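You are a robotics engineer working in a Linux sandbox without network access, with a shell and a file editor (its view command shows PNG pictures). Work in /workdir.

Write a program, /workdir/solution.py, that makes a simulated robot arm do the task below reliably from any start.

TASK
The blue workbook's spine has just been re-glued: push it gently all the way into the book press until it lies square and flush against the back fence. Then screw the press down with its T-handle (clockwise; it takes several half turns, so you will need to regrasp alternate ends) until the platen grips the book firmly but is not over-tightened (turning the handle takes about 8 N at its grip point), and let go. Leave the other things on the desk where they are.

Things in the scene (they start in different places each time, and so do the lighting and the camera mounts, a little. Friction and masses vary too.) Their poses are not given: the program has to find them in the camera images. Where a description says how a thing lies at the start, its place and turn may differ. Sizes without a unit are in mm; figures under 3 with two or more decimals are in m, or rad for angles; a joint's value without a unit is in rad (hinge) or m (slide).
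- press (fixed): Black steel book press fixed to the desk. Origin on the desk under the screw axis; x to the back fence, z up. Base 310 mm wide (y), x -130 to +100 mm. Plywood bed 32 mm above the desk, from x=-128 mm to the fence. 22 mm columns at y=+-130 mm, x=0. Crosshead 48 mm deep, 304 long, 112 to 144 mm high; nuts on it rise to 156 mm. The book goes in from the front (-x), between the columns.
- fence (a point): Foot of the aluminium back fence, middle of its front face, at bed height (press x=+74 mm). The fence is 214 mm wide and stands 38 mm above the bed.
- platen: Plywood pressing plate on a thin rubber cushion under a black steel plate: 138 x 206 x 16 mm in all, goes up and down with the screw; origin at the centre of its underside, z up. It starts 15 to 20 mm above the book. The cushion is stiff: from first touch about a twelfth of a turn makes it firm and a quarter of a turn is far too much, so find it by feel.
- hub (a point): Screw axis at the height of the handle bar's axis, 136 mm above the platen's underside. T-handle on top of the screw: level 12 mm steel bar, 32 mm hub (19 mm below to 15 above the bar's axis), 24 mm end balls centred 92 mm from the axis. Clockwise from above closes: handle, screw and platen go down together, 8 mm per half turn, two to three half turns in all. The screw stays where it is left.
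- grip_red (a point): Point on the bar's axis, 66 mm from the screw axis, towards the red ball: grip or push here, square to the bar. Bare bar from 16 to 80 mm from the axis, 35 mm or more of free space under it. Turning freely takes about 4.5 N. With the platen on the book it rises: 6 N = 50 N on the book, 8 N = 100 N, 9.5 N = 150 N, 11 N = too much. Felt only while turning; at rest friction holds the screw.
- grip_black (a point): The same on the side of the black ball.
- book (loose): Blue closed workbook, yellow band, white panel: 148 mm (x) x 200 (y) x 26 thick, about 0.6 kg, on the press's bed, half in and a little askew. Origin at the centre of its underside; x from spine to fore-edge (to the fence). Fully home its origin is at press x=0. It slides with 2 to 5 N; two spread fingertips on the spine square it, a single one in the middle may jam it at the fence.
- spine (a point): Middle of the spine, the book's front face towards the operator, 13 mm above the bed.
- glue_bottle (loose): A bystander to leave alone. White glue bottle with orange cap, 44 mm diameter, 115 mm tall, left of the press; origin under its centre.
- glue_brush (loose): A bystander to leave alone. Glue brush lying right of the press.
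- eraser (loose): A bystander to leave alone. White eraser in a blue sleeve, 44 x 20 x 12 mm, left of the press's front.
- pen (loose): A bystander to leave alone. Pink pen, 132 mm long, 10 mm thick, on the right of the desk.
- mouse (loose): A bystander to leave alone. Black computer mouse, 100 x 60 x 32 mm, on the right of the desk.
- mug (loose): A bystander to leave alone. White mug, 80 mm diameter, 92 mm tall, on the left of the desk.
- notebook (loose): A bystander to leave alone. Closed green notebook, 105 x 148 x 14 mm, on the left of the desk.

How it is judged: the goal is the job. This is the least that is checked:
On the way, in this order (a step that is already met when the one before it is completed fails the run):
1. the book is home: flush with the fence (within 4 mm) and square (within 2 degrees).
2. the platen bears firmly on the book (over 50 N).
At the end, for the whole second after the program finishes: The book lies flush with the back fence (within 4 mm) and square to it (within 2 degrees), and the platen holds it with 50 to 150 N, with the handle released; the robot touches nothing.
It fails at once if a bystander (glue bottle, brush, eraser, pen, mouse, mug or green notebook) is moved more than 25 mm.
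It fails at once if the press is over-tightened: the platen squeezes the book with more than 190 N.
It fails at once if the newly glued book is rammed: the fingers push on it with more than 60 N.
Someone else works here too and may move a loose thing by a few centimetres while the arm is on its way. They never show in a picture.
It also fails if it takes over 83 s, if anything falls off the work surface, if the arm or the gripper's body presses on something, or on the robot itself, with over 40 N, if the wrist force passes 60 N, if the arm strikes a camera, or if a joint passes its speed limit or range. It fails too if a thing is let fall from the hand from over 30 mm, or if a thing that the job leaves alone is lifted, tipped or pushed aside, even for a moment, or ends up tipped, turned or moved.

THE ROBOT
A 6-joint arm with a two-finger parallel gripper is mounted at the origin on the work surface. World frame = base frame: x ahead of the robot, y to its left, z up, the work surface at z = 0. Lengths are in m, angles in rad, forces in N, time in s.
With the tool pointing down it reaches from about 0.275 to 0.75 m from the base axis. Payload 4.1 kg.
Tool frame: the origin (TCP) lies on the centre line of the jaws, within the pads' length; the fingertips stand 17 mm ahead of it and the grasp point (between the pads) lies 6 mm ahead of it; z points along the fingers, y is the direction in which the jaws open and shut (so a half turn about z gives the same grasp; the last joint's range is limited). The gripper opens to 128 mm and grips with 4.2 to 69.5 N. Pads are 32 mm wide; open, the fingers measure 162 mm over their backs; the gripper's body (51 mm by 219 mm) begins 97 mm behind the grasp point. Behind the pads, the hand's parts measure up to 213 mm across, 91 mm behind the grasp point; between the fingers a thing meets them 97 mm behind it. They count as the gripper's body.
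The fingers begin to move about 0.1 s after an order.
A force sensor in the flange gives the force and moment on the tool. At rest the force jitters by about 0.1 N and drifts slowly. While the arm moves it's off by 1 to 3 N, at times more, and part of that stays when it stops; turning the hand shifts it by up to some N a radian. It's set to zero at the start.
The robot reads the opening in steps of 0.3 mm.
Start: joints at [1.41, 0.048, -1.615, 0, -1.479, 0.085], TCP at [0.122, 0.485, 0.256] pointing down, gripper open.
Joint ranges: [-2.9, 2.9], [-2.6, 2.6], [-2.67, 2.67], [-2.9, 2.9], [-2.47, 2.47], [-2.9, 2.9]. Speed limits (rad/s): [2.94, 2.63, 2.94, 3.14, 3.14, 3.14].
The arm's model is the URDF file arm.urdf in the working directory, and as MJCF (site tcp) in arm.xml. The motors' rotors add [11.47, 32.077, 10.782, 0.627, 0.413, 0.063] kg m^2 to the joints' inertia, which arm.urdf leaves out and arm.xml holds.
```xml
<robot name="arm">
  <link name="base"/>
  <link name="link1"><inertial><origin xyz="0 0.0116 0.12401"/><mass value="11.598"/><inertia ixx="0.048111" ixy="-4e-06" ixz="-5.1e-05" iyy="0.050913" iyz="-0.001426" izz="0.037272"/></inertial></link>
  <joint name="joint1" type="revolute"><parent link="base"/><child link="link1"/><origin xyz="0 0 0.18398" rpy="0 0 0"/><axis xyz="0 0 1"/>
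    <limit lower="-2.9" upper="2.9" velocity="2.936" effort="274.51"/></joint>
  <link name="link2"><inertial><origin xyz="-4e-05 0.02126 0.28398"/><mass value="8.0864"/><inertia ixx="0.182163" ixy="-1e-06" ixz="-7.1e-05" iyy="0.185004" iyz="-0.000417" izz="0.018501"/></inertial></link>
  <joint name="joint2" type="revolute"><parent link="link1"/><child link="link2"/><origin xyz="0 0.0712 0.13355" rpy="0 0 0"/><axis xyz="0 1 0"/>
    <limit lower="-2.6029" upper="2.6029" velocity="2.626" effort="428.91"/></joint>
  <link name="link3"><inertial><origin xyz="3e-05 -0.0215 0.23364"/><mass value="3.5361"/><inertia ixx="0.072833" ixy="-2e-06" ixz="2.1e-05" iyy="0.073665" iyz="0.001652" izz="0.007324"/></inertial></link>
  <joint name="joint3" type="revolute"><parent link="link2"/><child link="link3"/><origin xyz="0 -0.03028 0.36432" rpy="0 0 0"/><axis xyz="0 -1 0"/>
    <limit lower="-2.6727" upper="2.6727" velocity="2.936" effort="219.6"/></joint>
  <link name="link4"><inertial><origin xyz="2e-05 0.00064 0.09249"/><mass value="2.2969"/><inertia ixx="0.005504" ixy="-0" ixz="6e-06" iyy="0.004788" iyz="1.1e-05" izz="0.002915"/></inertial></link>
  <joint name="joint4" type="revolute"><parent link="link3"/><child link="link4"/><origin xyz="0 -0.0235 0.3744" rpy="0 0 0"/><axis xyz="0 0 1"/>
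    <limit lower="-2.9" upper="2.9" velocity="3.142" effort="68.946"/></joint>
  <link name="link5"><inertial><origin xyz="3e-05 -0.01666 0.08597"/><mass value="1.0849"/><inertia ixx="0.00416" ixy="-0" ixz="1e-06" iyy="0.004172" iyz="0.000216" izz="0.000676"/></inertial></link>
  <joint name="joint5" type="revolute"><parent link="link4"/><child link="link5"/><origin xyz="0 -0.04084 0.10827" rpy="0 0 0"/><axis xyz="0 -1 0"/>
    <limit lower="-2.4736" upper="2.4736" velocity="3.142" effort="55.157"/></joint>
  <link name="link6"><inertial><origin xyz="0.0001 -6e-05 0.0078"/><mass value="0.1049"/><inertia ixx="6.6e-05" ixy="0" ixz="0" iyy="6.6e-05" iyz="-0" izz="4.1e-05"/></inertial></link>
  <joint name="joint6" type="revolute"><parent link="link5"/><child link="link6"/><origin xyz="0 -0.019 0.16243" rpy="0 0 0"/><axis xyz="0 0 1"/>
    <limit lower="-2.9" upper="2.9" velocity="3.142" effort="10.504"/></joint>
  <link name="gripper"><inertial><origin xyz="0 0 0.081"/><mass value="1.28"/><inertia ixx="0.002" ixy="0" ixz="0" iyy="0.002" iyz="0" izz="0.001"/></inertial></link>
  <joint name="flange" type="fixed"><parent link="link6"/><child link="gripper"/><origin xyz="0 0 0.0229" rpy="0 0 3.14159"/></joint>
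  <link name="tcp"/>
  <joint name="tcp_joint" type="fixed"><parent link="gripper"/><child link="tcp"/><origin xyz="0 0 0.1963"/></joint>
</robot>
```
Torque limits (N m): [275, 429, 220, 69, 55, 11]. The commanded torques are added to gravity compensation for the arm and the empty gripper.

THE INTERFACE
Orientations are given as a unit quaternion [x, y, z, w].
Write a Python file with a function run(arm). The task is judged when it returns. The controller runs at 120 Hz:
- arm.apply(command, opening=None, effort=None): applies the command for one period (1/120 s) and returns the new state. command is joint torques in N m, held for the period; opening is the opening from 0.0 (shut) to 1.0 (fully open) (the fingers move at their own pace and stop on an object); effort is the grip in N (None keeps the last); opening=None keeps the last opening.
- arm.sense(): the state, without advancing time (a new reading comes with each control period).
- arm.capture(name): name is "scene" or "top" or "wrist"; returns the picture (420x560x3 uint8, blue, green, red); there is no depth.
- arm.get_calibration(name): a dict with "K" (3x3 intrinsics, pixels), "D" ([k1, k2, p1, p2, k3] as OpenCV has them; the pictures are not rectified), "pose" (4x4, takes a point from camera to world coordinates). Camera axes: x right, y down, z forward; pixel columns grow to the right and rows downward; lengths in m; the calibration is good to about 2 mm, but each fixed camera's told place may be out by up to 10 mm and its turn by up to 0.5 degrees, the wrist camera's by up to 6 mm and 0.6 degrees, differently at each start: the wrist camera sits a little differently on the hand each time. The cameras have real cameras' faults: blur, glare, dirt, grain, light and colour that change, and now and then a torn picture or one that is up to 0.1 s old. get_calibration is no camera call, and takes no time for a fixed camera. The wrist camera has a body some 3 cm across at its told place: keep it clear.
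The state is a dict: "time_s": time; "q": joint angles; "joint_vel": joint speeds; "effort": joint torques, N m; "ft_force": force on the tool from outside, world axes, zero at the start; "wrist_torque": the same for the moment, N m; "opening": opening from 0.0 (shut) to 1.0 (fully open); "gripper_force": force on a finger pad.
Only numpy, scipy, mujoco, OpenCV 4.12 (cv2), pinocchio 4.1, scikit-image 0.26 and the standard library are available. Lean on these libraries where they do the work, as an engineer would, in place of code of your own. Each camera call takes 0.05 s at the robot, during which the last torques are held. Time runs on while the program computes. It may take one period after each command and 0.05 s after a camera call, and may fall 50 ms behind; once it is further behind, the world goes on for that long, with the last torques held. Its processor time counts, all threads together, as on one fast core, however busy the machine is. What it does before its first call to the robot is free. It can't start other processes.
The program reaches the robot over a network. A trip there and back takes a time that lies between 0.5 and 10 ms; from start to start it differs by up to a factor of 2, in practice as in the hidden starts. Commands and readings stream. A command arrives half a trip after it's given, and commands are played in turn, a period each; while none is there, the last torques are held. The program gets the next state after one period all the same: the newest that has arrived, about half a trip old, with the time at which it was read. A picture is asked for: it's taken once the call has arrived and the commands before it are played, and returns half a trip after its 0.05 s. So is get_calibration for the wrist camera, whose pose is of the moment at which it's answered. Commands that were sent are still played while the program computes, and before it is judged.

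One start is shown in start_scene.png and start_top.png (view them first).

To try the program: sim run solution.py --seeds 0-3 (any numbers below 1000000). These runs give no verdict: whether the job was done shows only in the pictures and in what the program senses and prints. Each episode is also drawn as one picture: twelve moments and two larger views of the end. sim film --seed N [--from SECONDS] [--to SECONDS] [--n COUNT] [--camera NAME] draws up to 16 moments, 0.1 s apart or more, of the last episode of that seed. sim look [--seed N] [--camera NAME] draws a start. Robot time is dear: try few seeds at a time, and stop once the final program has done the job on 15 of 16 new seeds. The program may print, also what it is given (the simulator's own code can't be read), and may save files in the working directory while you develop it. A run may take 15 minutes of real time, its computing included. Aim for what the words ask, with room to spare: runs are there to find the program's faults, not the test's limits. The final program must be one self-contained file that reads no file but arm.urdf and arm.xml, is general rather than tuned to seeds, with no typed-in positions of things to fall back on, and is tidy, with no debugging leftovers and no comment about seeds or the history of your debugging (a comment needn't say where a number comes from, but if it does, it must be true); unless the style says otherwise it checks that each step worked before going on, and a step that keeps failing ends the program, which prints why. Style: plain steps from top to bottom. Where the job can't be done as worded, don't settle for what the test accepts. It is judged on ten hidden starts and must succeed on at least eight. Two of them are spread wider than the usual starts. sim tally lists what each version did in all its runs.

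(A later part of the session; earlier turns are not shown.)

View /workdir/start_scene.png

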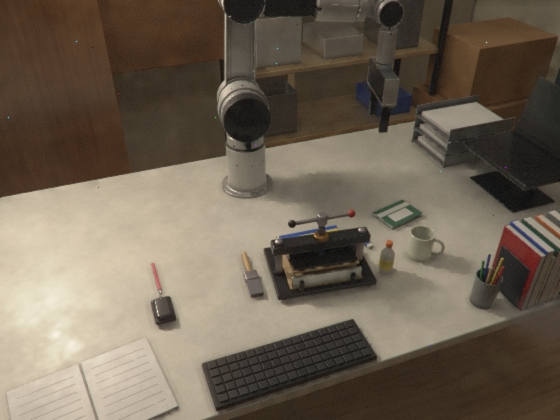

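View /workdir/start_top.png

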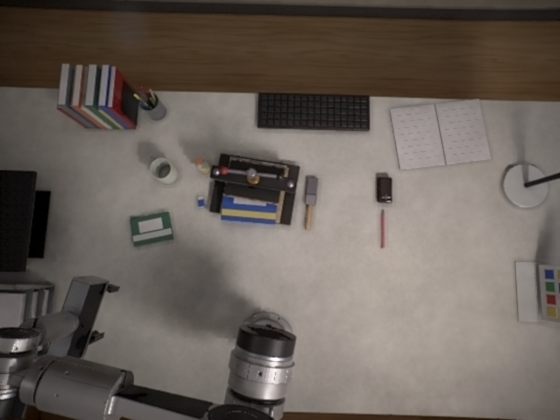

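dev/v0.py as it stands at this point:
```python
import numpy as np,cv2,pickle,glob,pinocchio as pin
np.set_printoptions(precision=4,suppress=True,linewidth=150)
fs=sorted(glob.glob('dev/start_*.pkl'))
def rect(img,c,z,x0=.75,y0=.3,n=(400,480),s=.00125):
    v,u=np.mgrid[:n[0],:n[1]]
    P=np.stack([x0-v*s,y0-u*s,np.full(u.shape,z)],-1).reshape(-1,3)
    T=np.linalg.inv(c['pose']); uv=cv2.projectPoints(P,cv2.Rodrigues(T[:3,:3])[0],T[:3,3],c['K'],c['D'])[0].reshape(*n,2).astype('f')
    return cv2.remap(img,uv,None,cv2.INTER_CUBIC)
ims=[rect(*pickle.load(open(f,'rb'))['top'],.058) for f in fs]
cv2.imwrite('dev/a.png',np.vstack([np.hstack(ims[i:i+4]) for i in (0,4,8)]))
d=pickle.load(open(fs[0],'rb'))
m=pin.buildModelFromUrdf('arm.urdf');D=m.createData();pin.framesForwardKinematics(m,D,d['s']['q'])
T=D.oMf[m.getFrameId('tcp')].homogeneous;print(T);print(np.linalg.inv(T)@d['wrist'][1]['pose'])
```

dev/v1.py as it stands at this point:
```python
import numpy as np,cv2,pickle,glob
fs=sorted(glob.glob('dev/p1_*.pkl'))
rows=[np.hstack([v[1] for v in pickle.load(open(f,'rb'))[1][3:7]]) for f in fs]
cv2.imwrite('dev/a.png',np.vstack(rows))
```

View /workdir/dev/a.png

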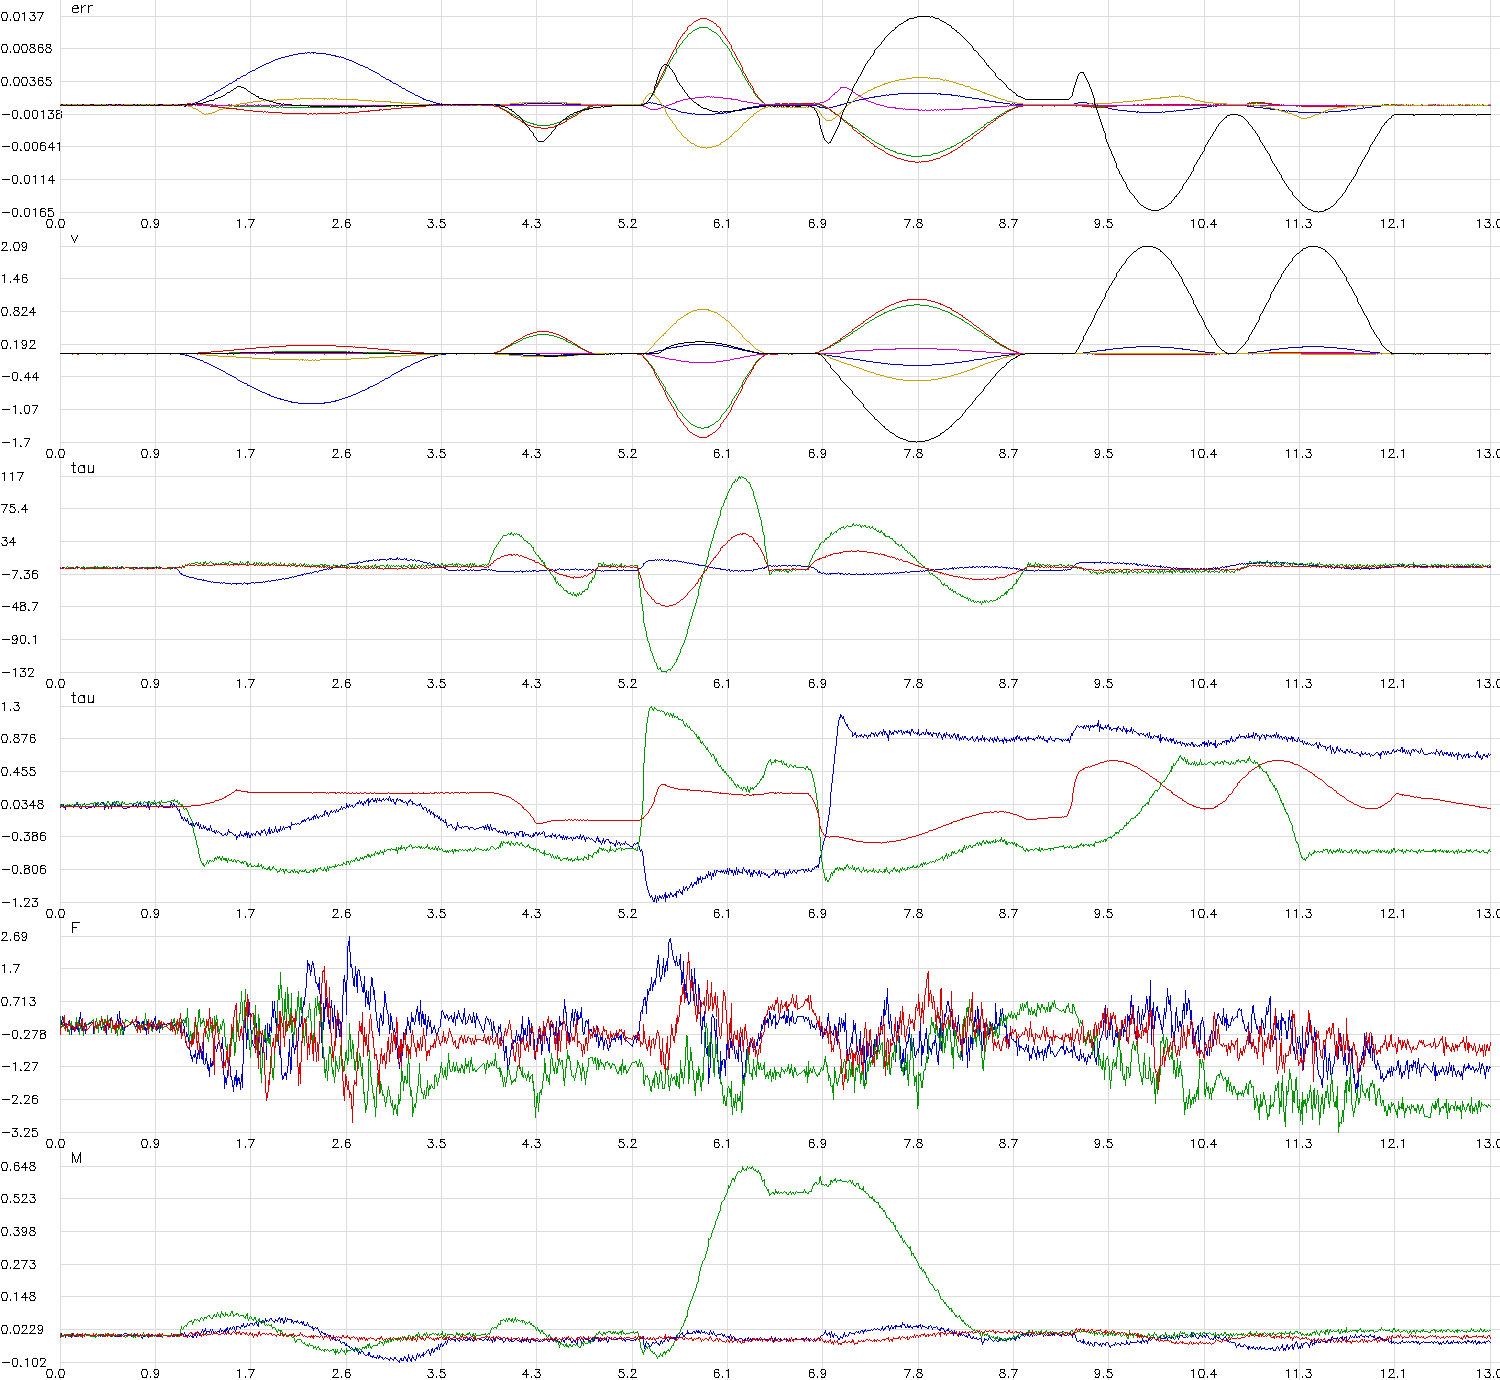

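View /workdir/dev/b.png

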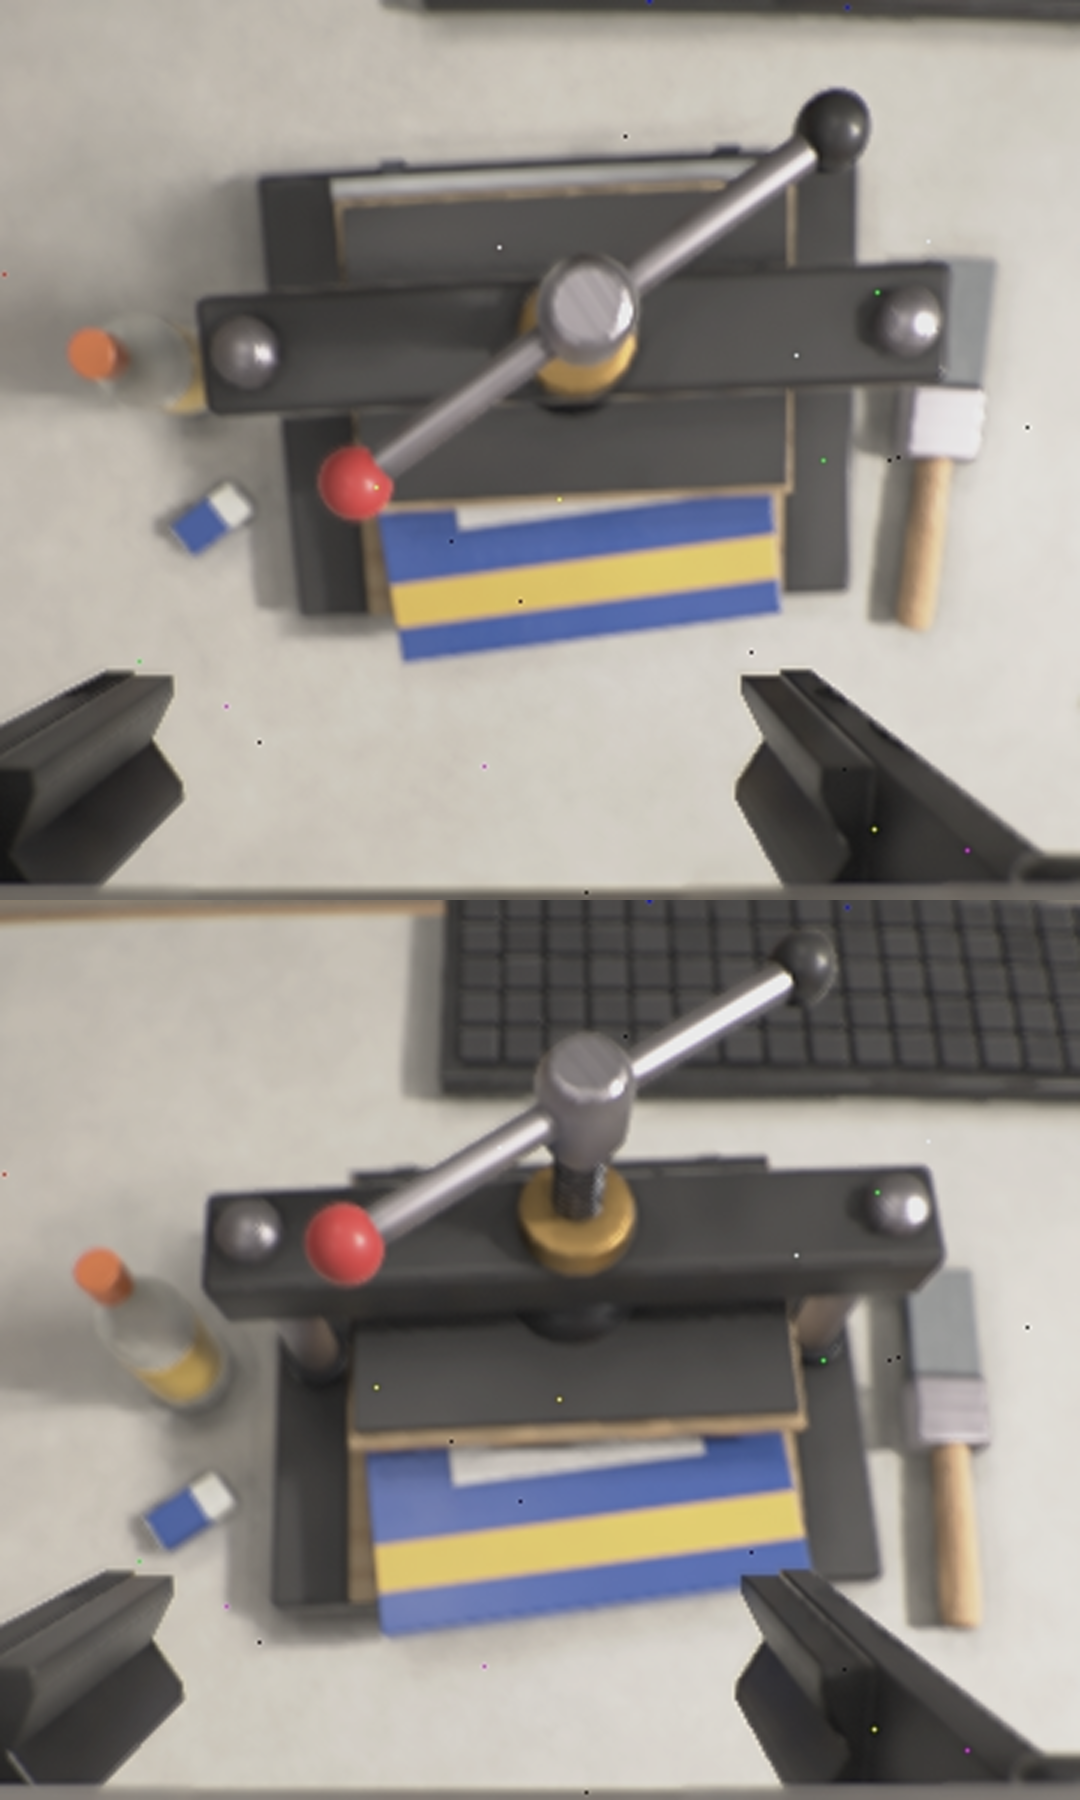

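```bash
cd /workdir; cat > dev/vis.py <<'E'
from collections import namedtuple

import cv2
import numpy as np
import pinocchio as pin
from scipy.ndimage import map_coordinates
from scipy.optimize import least_squares
from scipy.spatial.transform import Rotation

# The press and the book, in metres, in their own frames.
BASE_FRONT, BASE_BACK, BASE_HALF_WIDTH, BASE_TOP = -0.130, 0.100, 0.155, 0.014
HEAD_HALF_DEPTH, HEAD_HALF_LENGTH, HEAD_BOTTOM, HEAD_TOP = 0.024, 0.152, 0.112, 0.144
BED_TOP, BOOK_TOP = 0.032, 0.058
SPINE_X, BOOK_HALF_WIDTH = -0.074, 0.100
BAND_NEAR, BAND_FAR = -0.059, -0.037
BALL_ARM, BALL_RADIUS = 0.092, 0.012
HUB_AT_TOUCH = BOOK_TOP + 0.136
START_GAP = 0.0175


class StepFailed(Exception):
    """A step of the job did not work; the message says why."""


# ---------------------------------------------------------------- geometry

def placed(place, points):
    """World coordinates of points given in the level frame place = (x, y, yaw)."""
    return np.asarray(points) @ pin.utils.rotate("z", place[2]).T + [place[0], place[1], 0.0]


def relative(frame, place):
    """place = (x, y, yaw) as seen from another such frame."""
    x, y, _ = pin.utils.rotate("z", -frame[2]) @ [place[0] - frame[0], place[1] - frame[1], 0.0]
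    return np.array([x, y, wrapped(place[2] - frame[2])])


def wrapped(angle):
    return (angle + np.pi) % (2 * np.pi) - np.pi


# ------------------------------------------------------------------ vision

class View:
    """An undistorted picture, split into channels that changes of light affect little."""

    def __init__(self, picture, calibration, on_wrist):
        self.K, self.pose, self.on_wrist = np.array(calibration["K"]), np.array(calibration["pose"]), on_wrist
        picture = cv2.undistort(picture, self.K, np.array(calibration["D"])).astype(np.float32)
        blue, green, red = cv2.split(cv2.GaussianBlur(picture, (0, 0), 0.8))
        total = blue + green + red + 60
        self.channel = {"dark": -total / np.percentile(total, 80),
                        "blue": 3 * (blue - red) / total,
                        "red": 3 * (red - green) / total}

    def camera(self, mount):
        """The camera's pose, corrected by mount = (shift, rotation vector) in its own axes."""
        return self.pose @ pin.SE3(pin.exp3(mount[3:]), mount[:3]).homogeneous

    def project(self, points, mount):
        camera = self.camera(mount)
        rays = (points - camera[:3, 3]) @ camera[:3, :3] @ self.K.T
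        return rays[..., :2] / rays[..., 2:]

    def sample(self, channel, pixels):
        """Channel values at the pixels; NaN outside the picture and where the hand is in the way."""
        u, v = pixels[..., 0], pixels[..., 1]
        values = map_coordinates(self.channel[channel], [v, u], order=1, cval=np.nan)
        if self.on_wrist:
            values[(v > 285) | ((v > 212) & (np.abs(u - 255) > 65))] = np.nan
        return values


def grid(xs, ys, z):
    x, y = np.meshgrid(xs, ys, indexing="ij")
    return np.stack([x, y, np.full_like(x, z)], axis=-1)


def spot_book(view, mount, centre, half_size, yaws, cell):
    """Rough place of the book: the best match of its blue, yellow, blue stripes."""
    steps = np.arange(-half_size, half_size, cell)
    plane = grid(centre[0] + steps, centre[1] + steps, BOOK_TOP)
    blue = view.sample("blue", view.project(plane, mount))
    blue = np.nan_to_num(blue - np.nanmedian(blue))
    blue[np.linalg.norm(plane[..., :2], axis=-1) > 0.8] = 0
    span = cell * np.arange(-int(0.11 / cell), int(0.11 / cell) + 1)
    band = (BAND_NEAR + BAND_FAR) / 2
    best_score, best = -np.inf, None
    for yaw in yaws:
        x, y, _ = np.moveaxis(placed((0, 0, -yaw), grid(span, span, 0)), -1, 0)
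        means = []
        for near, far in ((SPINE_X, BAND_NEAR), (BAND_NEAR, BAND_FAR), (BAND_FAR, BAND_FAR + 0.012)):
            stripe = (x + band > near) & (x + band < far) & (np.abs(y) < BOOK_HALF_WIDTH)
            means.append(cv2.filter2D(blue, -1, stripe / stripe.sum()))
        score = np.minimum(means[0], means[2]) - means[1] + (means[0] + means[2]) / 2
        if score.max() > best_score:
            middle = plane[np.unravel_index(score.argmax(), score.shape)]
            best_score, best = score.max(), np.r_[placed((*middle[:2], yaw), [-band, 0, 0])[:2], yaw]
    return best, best_score


# Points on an outline, the outward direction at each, and the channel that is higher inside.
Outline = namedtuple("Outline", "points outward channel")


def box_outline(place, eye, sides, bottom, top, channel):
    """Outline of an upright box seen from eye. A side is (start, end, outward) in the box's frame."""
    points, outwards = [], []
    for start, end, outward in sides:
        count = max(3, int(np.linalg.norm(np.subtract(end, start)) / 0.005))
        side = placed(place, np.linspace([*start, 0], [*end, 0], count))
        outward = placed((0, 0, place[2]), [*outward, 0])
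        side[:, 2] = bottom if (eye - side[0]) @ outward > 0 else top
        points.append(side)
        outwards.append(np.tile(outward, (count, 1)))
    return Outline(np.vstack(points), np.vstack(outwards), channel)


def press_outlines(press, eye):
    """The parts of the black base and crosshead that stand out against the desk."""
    base, head = [], []
    for s in (-1, 1):
        y = s * BASE_HALF_WIDTH
        base += [((BASE_FRONT + 0.005, y), (-0.055, y), (0, s)),
                 ((0.055, y), (BASE_BACK - 0.005, y), (0, s)),
                 ((BASE_FRONT, s * 0.122), (BASE_FRONT, s * 0.150), (-1, 0)),
                 ((BASE_BACK, s * 0.122), (BASE_BACK, s * 0.150), (1, 0))]
        head += [((-0.018, s * HEAD_HALF_LENGTH), (0.018, s * HEAD_HALF_LENGTH), (0, s))]
        head += [((t * HEAD_HALF_DEPTH, s * 0.127), (t * HEAD_HALF_DEPTH, s * 0.147), (t, 0)) for t in (-1, 1)]
    return [box_outline(press, eye, base, 0.0, BASE_TOP, "dark"),
            box_outline(press, eye, head, HEAD_BOTTOM, HEAD_TOP, "dark")]


def ball_centre(press, handle):
    angle, height = handle
    return np.array([press[0] + BALL_ARM * np.cos(angle), press[1] + BALL_ARM * np.sin(angle), height])


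def ball_outline(press, handle, eye):
    centre = ball_centre(press, handle)
    sight = (centre - eye) / np.linalg.norm(centre - eye)
    across = np.cross(sight, [np.cos(handle[0]), np.sin(handle[0]), 0])
    across /= np.linalg.norm(across)
    turn = np.linspace(-2.3, 2.3, 24)[:, None]
    outward = np.cos(turn) * np.cross(across, sight) + np.sin(turn) * across
    return Outline(centre + BALL_RADIUS * outward, outward, "red")


def spine_outline(book, eye):
    spine = [((SPINE_X, -0.09), (SPINE_X, 0.09), (-1, 0))]
    return box_outline(book, eye, spine, BED_TOP, BOOK_TOP, "blue")


def spot_press(view, mount, book):
    """Rough place of the press: the best outline contrast among the places that could hold the book."""
    shifts = placed((0, 0, book[2]), grid(np.arange(0.0, 0.125, 0.005), np.arange(-0.045, 0.046, 0.005), 0))
    shifts = shifts.reshape(-1, 1, 3)
    best_score, best = -np.inf, None
    for yaw in book[2] + np.radians(np.arange(-20, 21, 2.5)):
        outlines = press_outlines((book[0], book[1], yaw), np.array([book[0], book[1], 1.0]))
        points = np.vstack([o.points for o in outlines]) + shifts
        outward = 0.005 * np.vstack([o.outward for o in outlines])
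        inside, outside = (view.sample("dark", view.project(points + s * outward, mount)) for s in (-1, 1))
        score = np.clip(np.nan_to_num(inside - outside), -0.3, 0.3).mean(axis=1)
        if score.max() > best_score:
            best_score, best = score.max(), np.r_[book[:2] + shifts[score.argmax(), 0, :2], yaw]
    return best


def spot_handle(view, mount, press):
    """Rough (angle, height) of the handle: the reddest place on the red ball's circle."""
    handles = [(angle, HUB_AT_TOUCH + START_GAP) for angle in np.radians(np.arange(-180, 180, 2))]
    patch = grid(*[np.linspace(-0.009, 0.009, 5)] * 2, 0).reshape(-1, 3)
    points = np.array([ball_centre(press, handle) + patch for handle in handles])
    redness = np.nan_to_num(view.sample("red", view.project(points, mount))).mean(axis=1)
    return np.array(handles[redness.argmax()])


def find_edges(view, mount, outline, reach):
    """Search reach pixels either way across an outline. Returns (found, pixels, normals)."""
    pixels = view.project(outline.points, mount)
    normals = view.project(outline.points + 0.001 * outline.outward, mount) - pixels
    normals /= np.linalg.norm(normals, axis=1, keepdims=True)
    offsets = np.arange(-reach, reach + 0.1, 0.25)
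    inside, outside = (view.sample(outline.channel, pixels[:, None] + (offsets + s)[:, None] * normals[:, None])
                       for s in (-1, 1))
    fall = np.nan_to_num(inside - outside)
    peak, strength = fall.argmax(axis=1), fall.max(axis=1)
    found = (strength > max(0.03, 0.35 * np.percentile(strength, 80))) & (peak > 0) & (peak < len(offsets) - 1)
    found &= np.isfinite(inside - outside).all(axis=1)
    return found, pixels + offsets[peak, None] * normals, normals


def fit_outlines(views, model, guess, spread, reaches):
    """Adjust the parameters until model(parameters, view) -> (mount, outlines) lies on the pictures' edges.

    spread says how far each parameter may be from its guess. Returns the parameters and, for each
    outline, the share of its points that lie on an edge, averaged over the views.
    """
    def misses(parameters):
        rows = []
        for view, view_edges in zip(views, edges):
            mount, outlines = model(parameters, view)
            rows.append([np.where(found, ((view.project(o.points, mount) - pixels) * normals).sum(axis=1), np.nan)
                         for o, (found, pixels, normals) in zip(outlines, view_edges)])
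        return rows

    def residuals(scaled):
        return np.nan_to_num(np.concatenate([m for row in misses(guess + scaled * spread) for m in row] + [scaled]))

    scaled = np.zeros(len(guess))
    for reach in reaches:
        edges = []
        for view in views:
            mount, outlines = model(guess + scaled * spread, view)
            edges.append([find_edges(view, mount, outline, reach) for outline in outlines])
        scaled = least_squares(residuals, scaled, loss="soft_l1", f_scale=0.5, max_nfev=6).x
    parameters = guess + scaled * spread
    return parameters, np.mean([[np.mean(np.abs(m) < 1.5) for m in row] for row in misses(parameters)], axis=0)


def measure_press(views, book):
    """The press's place, the handle's (angle, height) and the wrist camera's mounting error."""
    def model(parameters, view):
        press, handle, mount = np.split(parameters, [3, 5])
        eye = view.pose[:3, 3]
        return mount, press_outlines(press, eye) + [ball_outline(press, handle, eye)]

    press = spot_press(views[1], np.zeros(6), book)
    handle = spot_handle(views[1], np.zeros(6), press)
    spread = np.array([0.02, 0.02, 0.1, 0.2, 0.005] + [0.004] * 3 + [0.007] * 3)
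    parameters, support = fit_outlines(views, model, np.r_[press, handle, np.zeros(6)], spread, (12, 8, 4, 3))
    return (*np.split(parameters, [3, 5]), support)
E
cat > dev/v3.py <<'E'
import pickle,glob,time,sys
from vis import *
import vis
np.set_printoptions(precision=4,suppress=True,linewidth=170)
Z=np.zeros(6)
for f in sorted(glob.glob('dev/start_*.pkl')):
    d=pickle.load(open(f,'rb'));t=time.process_time()
    print(spot_book(View(*d['top'],False),Z,(.3,0),.6,np.radians(np.arange(-45,46,7.5)),.004),time.process_time()-t)
rows=[]
for f in sorted(glob.glob('dev/p1_*.pkl')):
    log,vs=pickle.load(open(f,'rb'))
    b,s=spot_book(View(vs[0][1],vs[0][2],False),Z,(.3,0),.6,np.radians(np.arange(-45,46,7.5)),.004)
    V=[View(vs[i][1],vs[i][2],True) for i in (6,3,7)]
    t=time.process_time()
    b2,s2=spot_book(V[1],Z,b,.25,b[2]+np.radians(np.arange(-15,16,3)),.003)
    press,h,m,sup=measure_press(V,b2);print(b,b2,s2,'\n',press,h,m,sup,relative(press,b2),time.process_time()-t, np.degrees(h[0]-press[2]))
    row=[]
    for v,i in zip(V,(6,3,7)):
        im=cv2.resize(cv2.undistort(vs[i][1],v.K,vs[i][2]['D']),None,fx=2,fy=2,interpolation=cv2.INTER_CUBIC);e=v.pose[:3,3]
        for o in press_outlines(press,e)+[ball_outline(press,h,e),spine_outline(b2,e)]:
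            for p in v.project(o.points,m): cv2.circle(im,tuple(np.round(p*2+.5).astype(int).tolist()),1,(0,255,0),-1)
        row.append(im[:620,240:900])
    rows.append(np.hstack(row))
    for h0 in (.008,.012,.016,.020):
        vis.BASE_TOP=h0;r=measure_press(V,b2);print('   ',h0,*r)
    vis.BASE_TOP=.014
cv2.imwrite('dev/a.png',np.vstack(rows))
E
python3 dev/v3.py
```

View /workdir/dev/a.png

```text
(array([0.5304, 0.0524, 0.2618]), np.float32(0.7819425)) 2.4358825700000004
(array([ 0.5824,  0.0436, -0.2618]), np.float32(0.6727716)) 1.8297886080000003
(array([ 0.5344, -0.0124, -0.2618]), np.float32(0.30519277)) 1.508156596
(array([ 0.5636, -0.0097,  0.1309]), np.float32(0.65424263)) 1.5188185240000003
(array([ 0.5236, -0.0663, -0.1309]), np.float32(0.6030532)) 1.5090325559999993
(array([ 0.4584,  0.1556, -0.2618]), np.float32(0.8677166)) 1.9792199569999998
(array([0.568, 0.18 , 0.   ]), np.float32(0.53423524)) 1.900279811999999
(array([ 0.532, -0.016,  0.   ]), np.float32(0.5277348)) 1.9498380669999982
(array([ 0.484, -0.172,  0.   ]), np.float32(0.48263937)) 2.284267831000001
(array([0.508, 0.096, 0.   ]), np.float32(0.6441575)) 1.4847090829999985
(array([ 0.5464, -0.0644, -0.2618]), np.float32(0.8188575)) 1.6253897019999997
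(array([ 0.4956, -0.0063, -0.1309]), np.float32(0.5241004)) 1.8121182299999994
[ 0.5344 -0.0124 -0.2618] [ 0.5197 -0.0138 -0.2618] 1.0620646 
 [ 0.5714 -0.0273 -0.2642] [0.8492 0.1999] [-0.0036 -0.0046  0.0044  0.0015  0.009   0.002 ] [0.7656 0.0769 0.6944] [-0.0534 -0.0005  0.0024] 1.5858485699999996 63.79019725249642
    0.008 [ 0.5714 -0.0273 -0.2651] [0.8521 0.1942] [-0.0036 -0.0053  0.0106  0.0026  0.0089  0.0022] [0.7812 0.1026 0.625 ]
    0.012 [ 0.5715 -0.0273 -0.2647] [0.8513 0.1979] [-0.0035 -0.0045  0.0065  0.0025  0.0088  0.0019] [0.7708 0.0769 0.6667]
    0.016 [ 0.5711 -0.0274 -0.2663] [0.8458 0.2024] [-0.0035 -0.004   0.0022  0.0014  0.0083  0.004 ] [0.7656 0.0769 0.6944]
    0.02 [ 0.5707 -0.0275 -0.2667] [0.8449 0.2086] [-0.0036 -0.0035 -0.003   0.0001  0.0088  0.0041] [0.7604 0.1795 0.7222]
[0.5304 0.0524 0.2618] [0.5337 0.0428 0.2618] 1.3759806 
 [0.6018 0.0448 0.2539] [2.1009 0.2052] [ 0.004  -0.0035  0.0046  0.003   0.001   0.0009] [0.8073 0.1026 0.9861] [-0.0664  0.0152  0.0079] 1.776844932000003 105.82105770526152
    0.008 [0.6018 0.0449 0.2526] [2.1001 0.1983] [ 0.0042 -0.0048  0.0108  0.0031  0.0002  0.0019] [0.8021 0.1154 1.    ]
    0.012 [0.6018 0.0449 0.253 ] [2.0995 0.2027] [ 0.004  -0.004   0.0067  0.003   0.0006  0.0018] [0.8021 0.0897 0.9861]
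    0.016 [0.6018 0.0447 0.2542] [2.0993 0.2087] [ 0.0034 -0.0033  0.0022  0.0023  0.0022  0.0007] [0.8021 0.1026 0.9861]
    0.02 [0.6017 0.0446 0.2528] [2.0973 0.213 ] [ 0.0032 -0.0025 -0.0023  0.002   0.0024  0.0024] [0.8073 0.2308 0.9861]
[ 0.5636 -0.0097  0.1309] [ 0.5622 -0.0135  0.1309] 1.4815005 
 [ 0.6266 -0.0138  0.0434] [2.1888 0.2061] [-0.0017 -0.0012  0.0066  0.0029  0.0053  0.0029] [0.7865 0.1538 1.    ] [-0.0644  0.0032  0.0875] 1.798618108999996 122.92296662775401
    0.008 [ 0.6268 -0.0137  0.0438] [2.1907 0.1999] [-0.0015 -0.0025  0.0127  0.0032  0.0049  0.0024] [0.8021 0.1282 1.    ]
    0.012 [ 0.6267 -0.0137  0.0439] [2.1906 0.204 ] [-0.0016 -0.0016  0.0087  0.0032  0.0051  0.0022] [0.7969 0.1538 1.    ]
    0.016 [ 0.6266 -0.0139  0.043 ] [2.187  0.2087] [-0.0018 -0.0008  0.0043  0.0025  0.0054  0.0036] [0.7969 0.1667 1.    ]
    0.02 [ 0.6264 -0.0142  0.0424] [2.1832 0.2139] [-0.0021 -0.     -0.0006  0.0018  0.0063  0.0043] [0.8021 0.2564 1.    ]
[ 0.5824  0.0476 -0.2618] [ 0.567   0.0407 -0.3142] 1.3158174 
 [ 0.6242  0.0352 -0.2316] [1.1988 0.2024] [-0.0009 -0.0057  0.0032 -0.0007 -0.0046 -0.0014] [0.8854 0.1795 0.9167] [-0.057  -0.0077 -0.0825] 1.6112600909999983 81.95630046130364
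    0.008 [ 0.6242  0.0352 -0.2314] [1.1994 0.1964] [-0.0009 -0.0069  0.0092 -0.0006 -0.0046 -0.0015] [0.8854 0.1667 0.9167]
    0.012 [ 0.6243  0.0351 -0.2315] [1.1998 0.2004] [-0.0009 -0.0061  0.0053 -0.0006 -0.0046 -0.0013] [0.8854 0.1538 0.9167]
    0.016 [ 0.6242  0.0352 -0.2325] [1.198  0.2044] [-0.0008 -0.0053  0.0013 -0.0008 -0.0047 -0.0011] [0.8854 0.1795 0.9167]
    0.02 [ 0.6242  0.0352 -0.2324] [1.1984 0.2087] [-0.0011 -0.0044 -0.0028 -0.0008 -0.0042 -0.0011] [0.8906 0.2436 0.9167]
```

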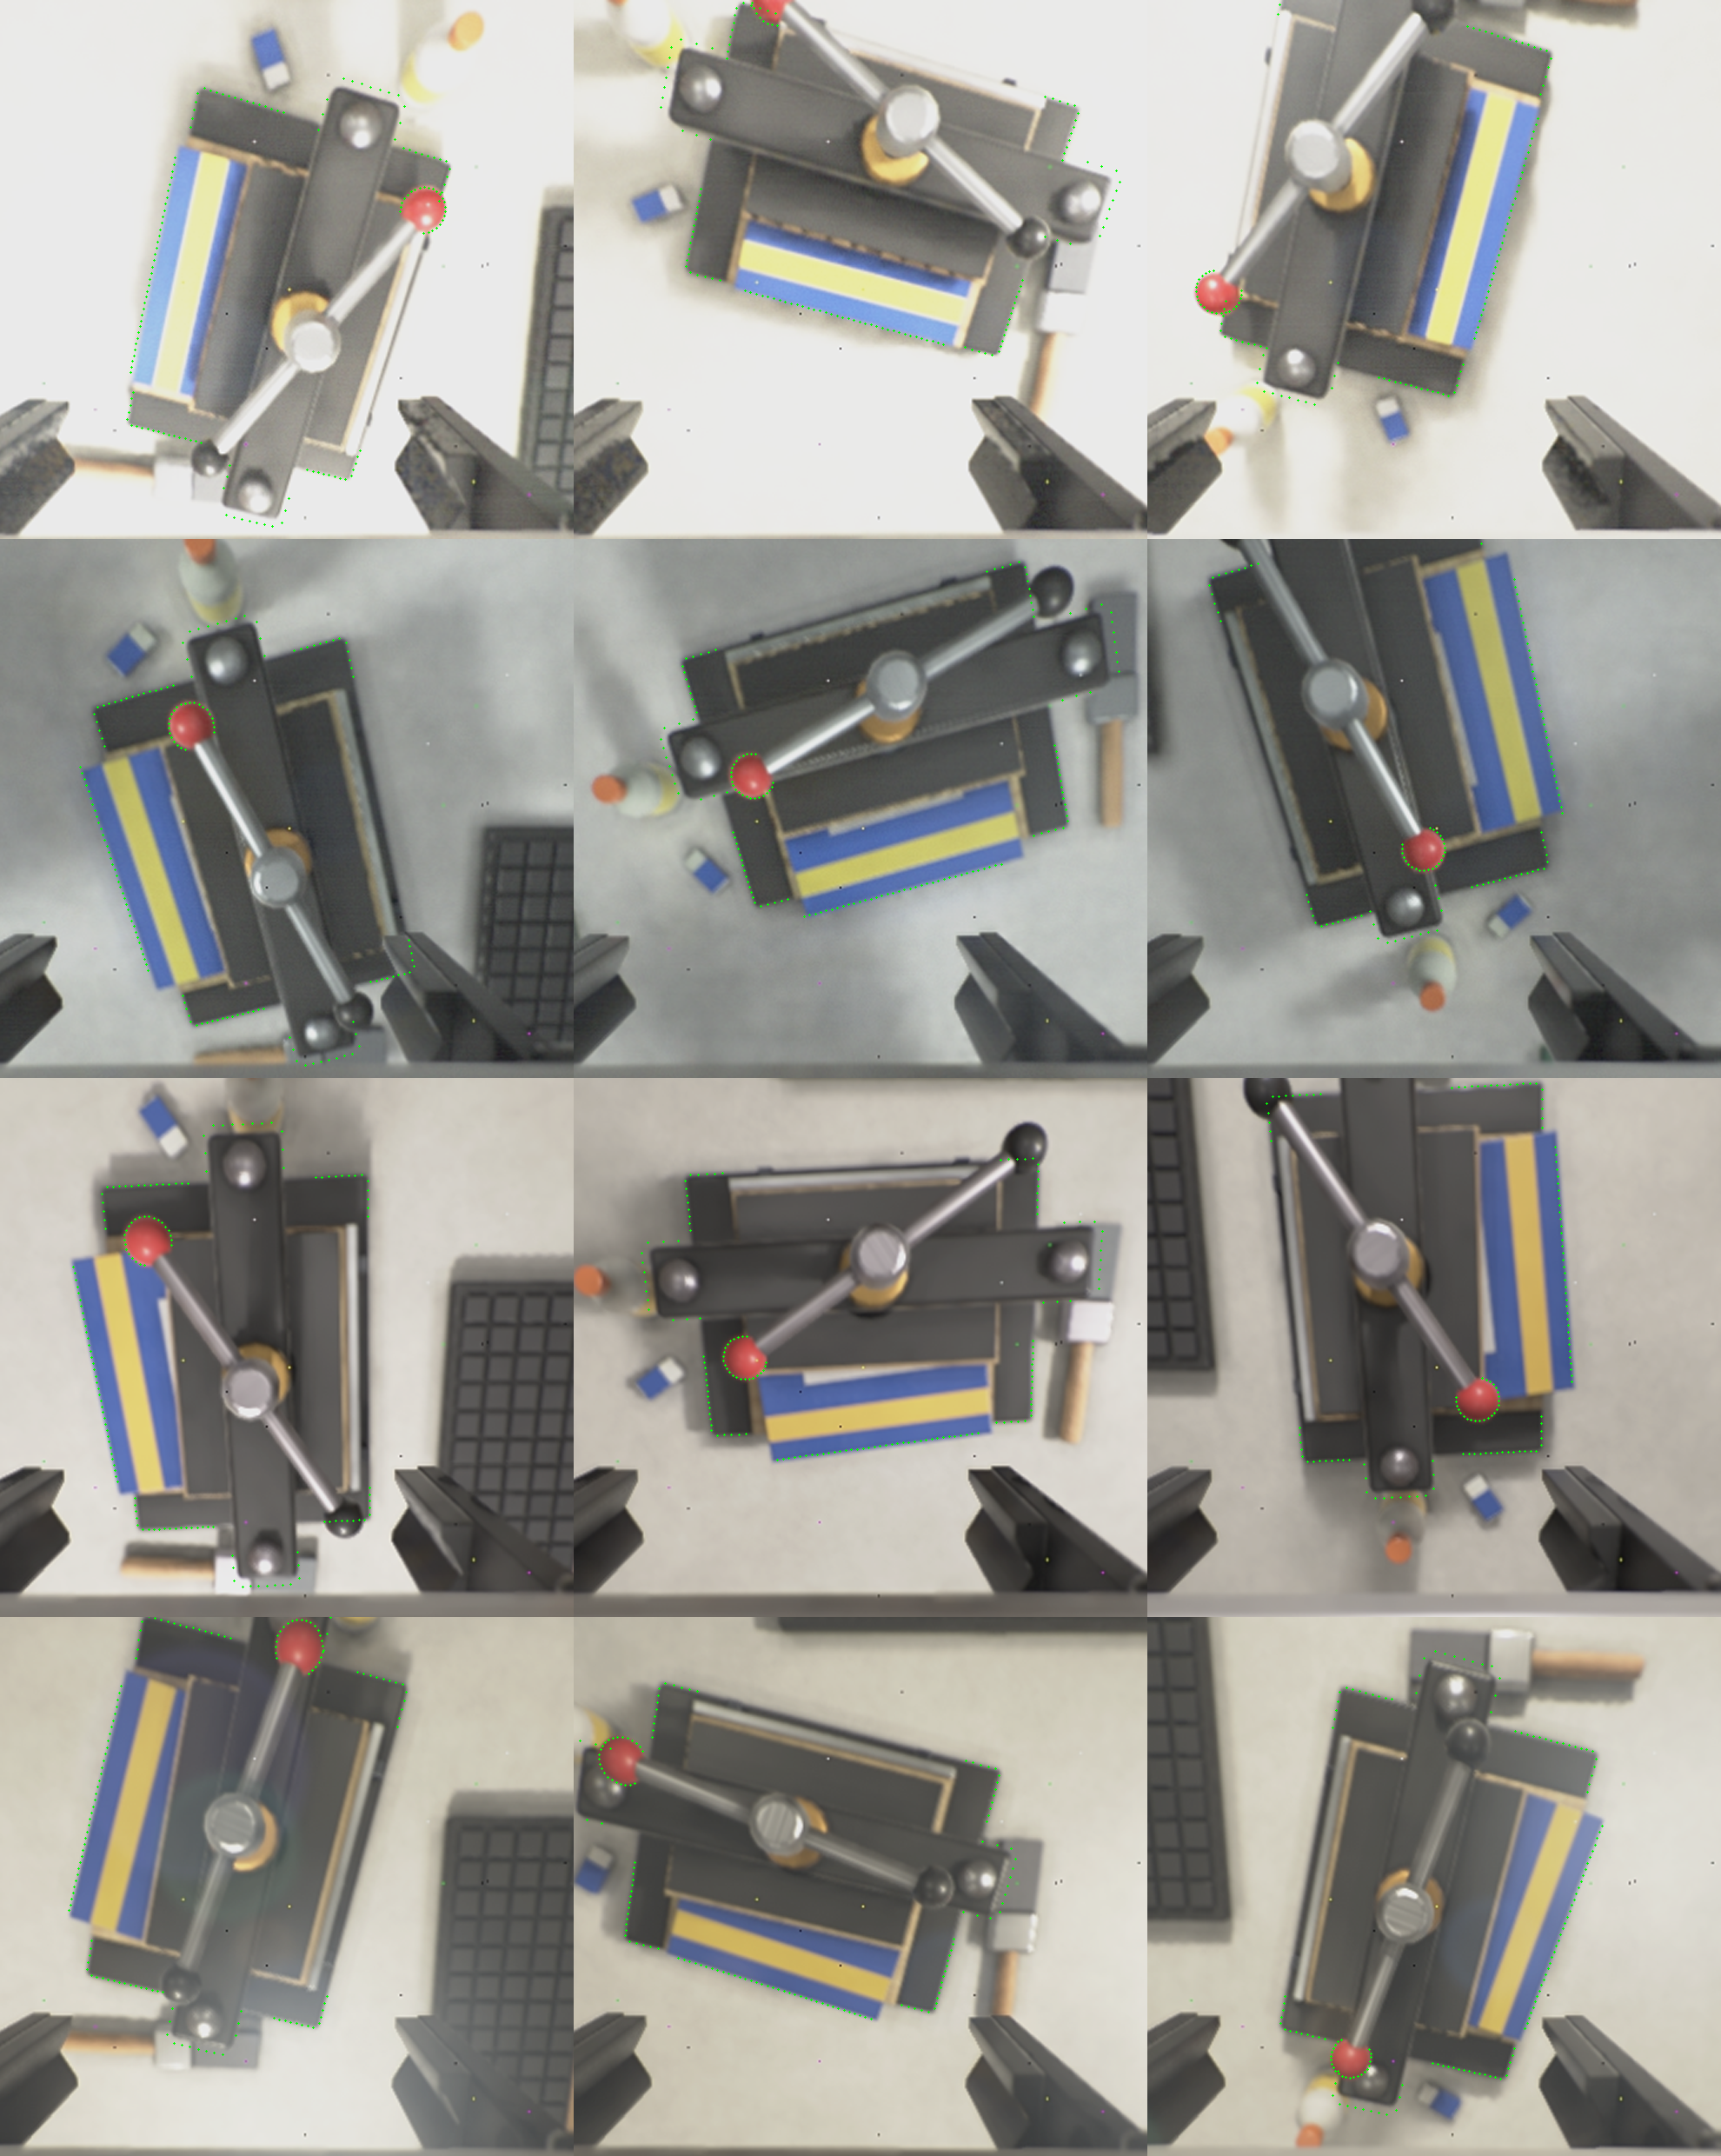

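```bash
cd /workdir; cat > dev/v4.py <<'E'
import pickle,glob,time,sys
from vis import *
import vis
cv2.setNumThreads(1)
np.set_printoptions(precision=4,suppress=True,linewidth=190)
Z=np.zeros(6)
for gam in (1,2.2):
  for f in sorted(glob.glob('dev/p1_*.pkl')):
    log,vs=pickle.load(open(f,'rb'))
    t=time.process_time()
    b,s=spot_book(View(vs[0][1],vs[0][2],False),Z,(.3,0),.6,np.radians(np.arange(-45,46,7.5)),.004);t=time.process_time()-t
    V=[View(vs[i][1],vs[i][2],True) for i in (6,3,7,4,5)]
    for v,i in zip(V,(6,3,7,4,5)):
        g=(cv2.undistort(vs[i][1],v.K,vs[i][2]['D'])/255.).mean(2)**gam;g=cv2.GaussianBlur(g,(0,0),.8);v.channel['dark']=-g/np.percentile(g,80)
    b2,s2=spot_book(V[1],Z,b,.25,b[2]+np.radians(np.arange(-15,16,3)),.003)
    vis.BASE_TOP,vis.HEAD_HALF_LENGTH,vis.HEAD_HALF_DEPTH=.02,.15,.023
    press,h,m,sup=measure_press(V,b2)
    def model(p,view):
        press,handle,mount,x=np.split(p,[3,5,11]);eye=view.pose[:3,3]
        vis.BASE_TOP,vis.HEAD_HALF_LENGTH,vis.HEAD_HALF_DEPTH=x
        return mount,press_outlines(press,eye)+[ball_outline(press,handle,eye)]
    p,sup=fit_outlines(V,model,np.r_[press,h,Z,.02,.15,.023],np.array([0.02, 0.02, 0.1, 0.2, 0.02] + [0.01] * 3 + [0.007] * 3+[.01]*3),(8,5,3,3))
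    print(gam,p,sup,'%.2f'%t)
E
python3 dev/v4.py
```

```text
1 [ 0.5711 -0.0274 -0.2662  0.8511  0.2094 -0.0037 -0.0033 -0.0039  0.0003  0.0092  0.0018  0.0222  0.1498  0.0218] [0.6781 0.6846 0.575 ] 1.53
1 [ 0.6016  0.0449  0.2512  2.0986  0.2145  0.004  -0.0016 -0.0053  0.0024  0.0001  0.0034  0.0246  0.1509  0.0224] [0.7656 0.6692 0.9667] 1.64
1 [ 0.6267 -0.0138  0.0439  2.1889  0.2168 -0.0016  0.0006 -0.0037  0.0019  0.0049  0.0034  0.0254  0.1507  0.0227] [0.675  0.7385 0.9917] 1.68
1 [ 0.624   0.0353 -0.2264  1.2012  0.2108 -0.001  -0.0048 -0.005  -0.0021 -0.0032 -0.0066  0.0224  0.1487  0.0224] [0.7406 0.6308 0.8833] 1.73
2.2 [ 0.5709 -0.0271 -0.2658  0.8472  0.2061 -0.0037 -0.0039 -0.0011  0.0007  0.0093  0.0013  0.0204  0.1488  0.0217] [0.6625 0.6538 0.5667] 2.04
2.2 [ 0.6017  0.0451  0.2529  2.1008  0.2147  0.004  -0.0016 -0.0058  0.0025  0.0004  0.0022  0.0275  0.1513  0.0227] [0.7344 0.6231 0.9583] 1.53
2.2 [ 0.6267 -0.0137  0.045   2.1899  0.2168 -0.0017  0.0001 -0.0039  0.0003  0.0051  0.0031  0.028   0.1511  0.0231] [0.3906 0.7308 0.9917] 2.50
2.2 [ 0.6241  0.0351 -0.2263  1.2032  0.2105 -0.0009 -0.0048 -0.0044 -0.0016 -0.0037 -0.0068  0.0236  0.149   0.0225] [0.6406 0.5538 0.8833] 1.88
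```

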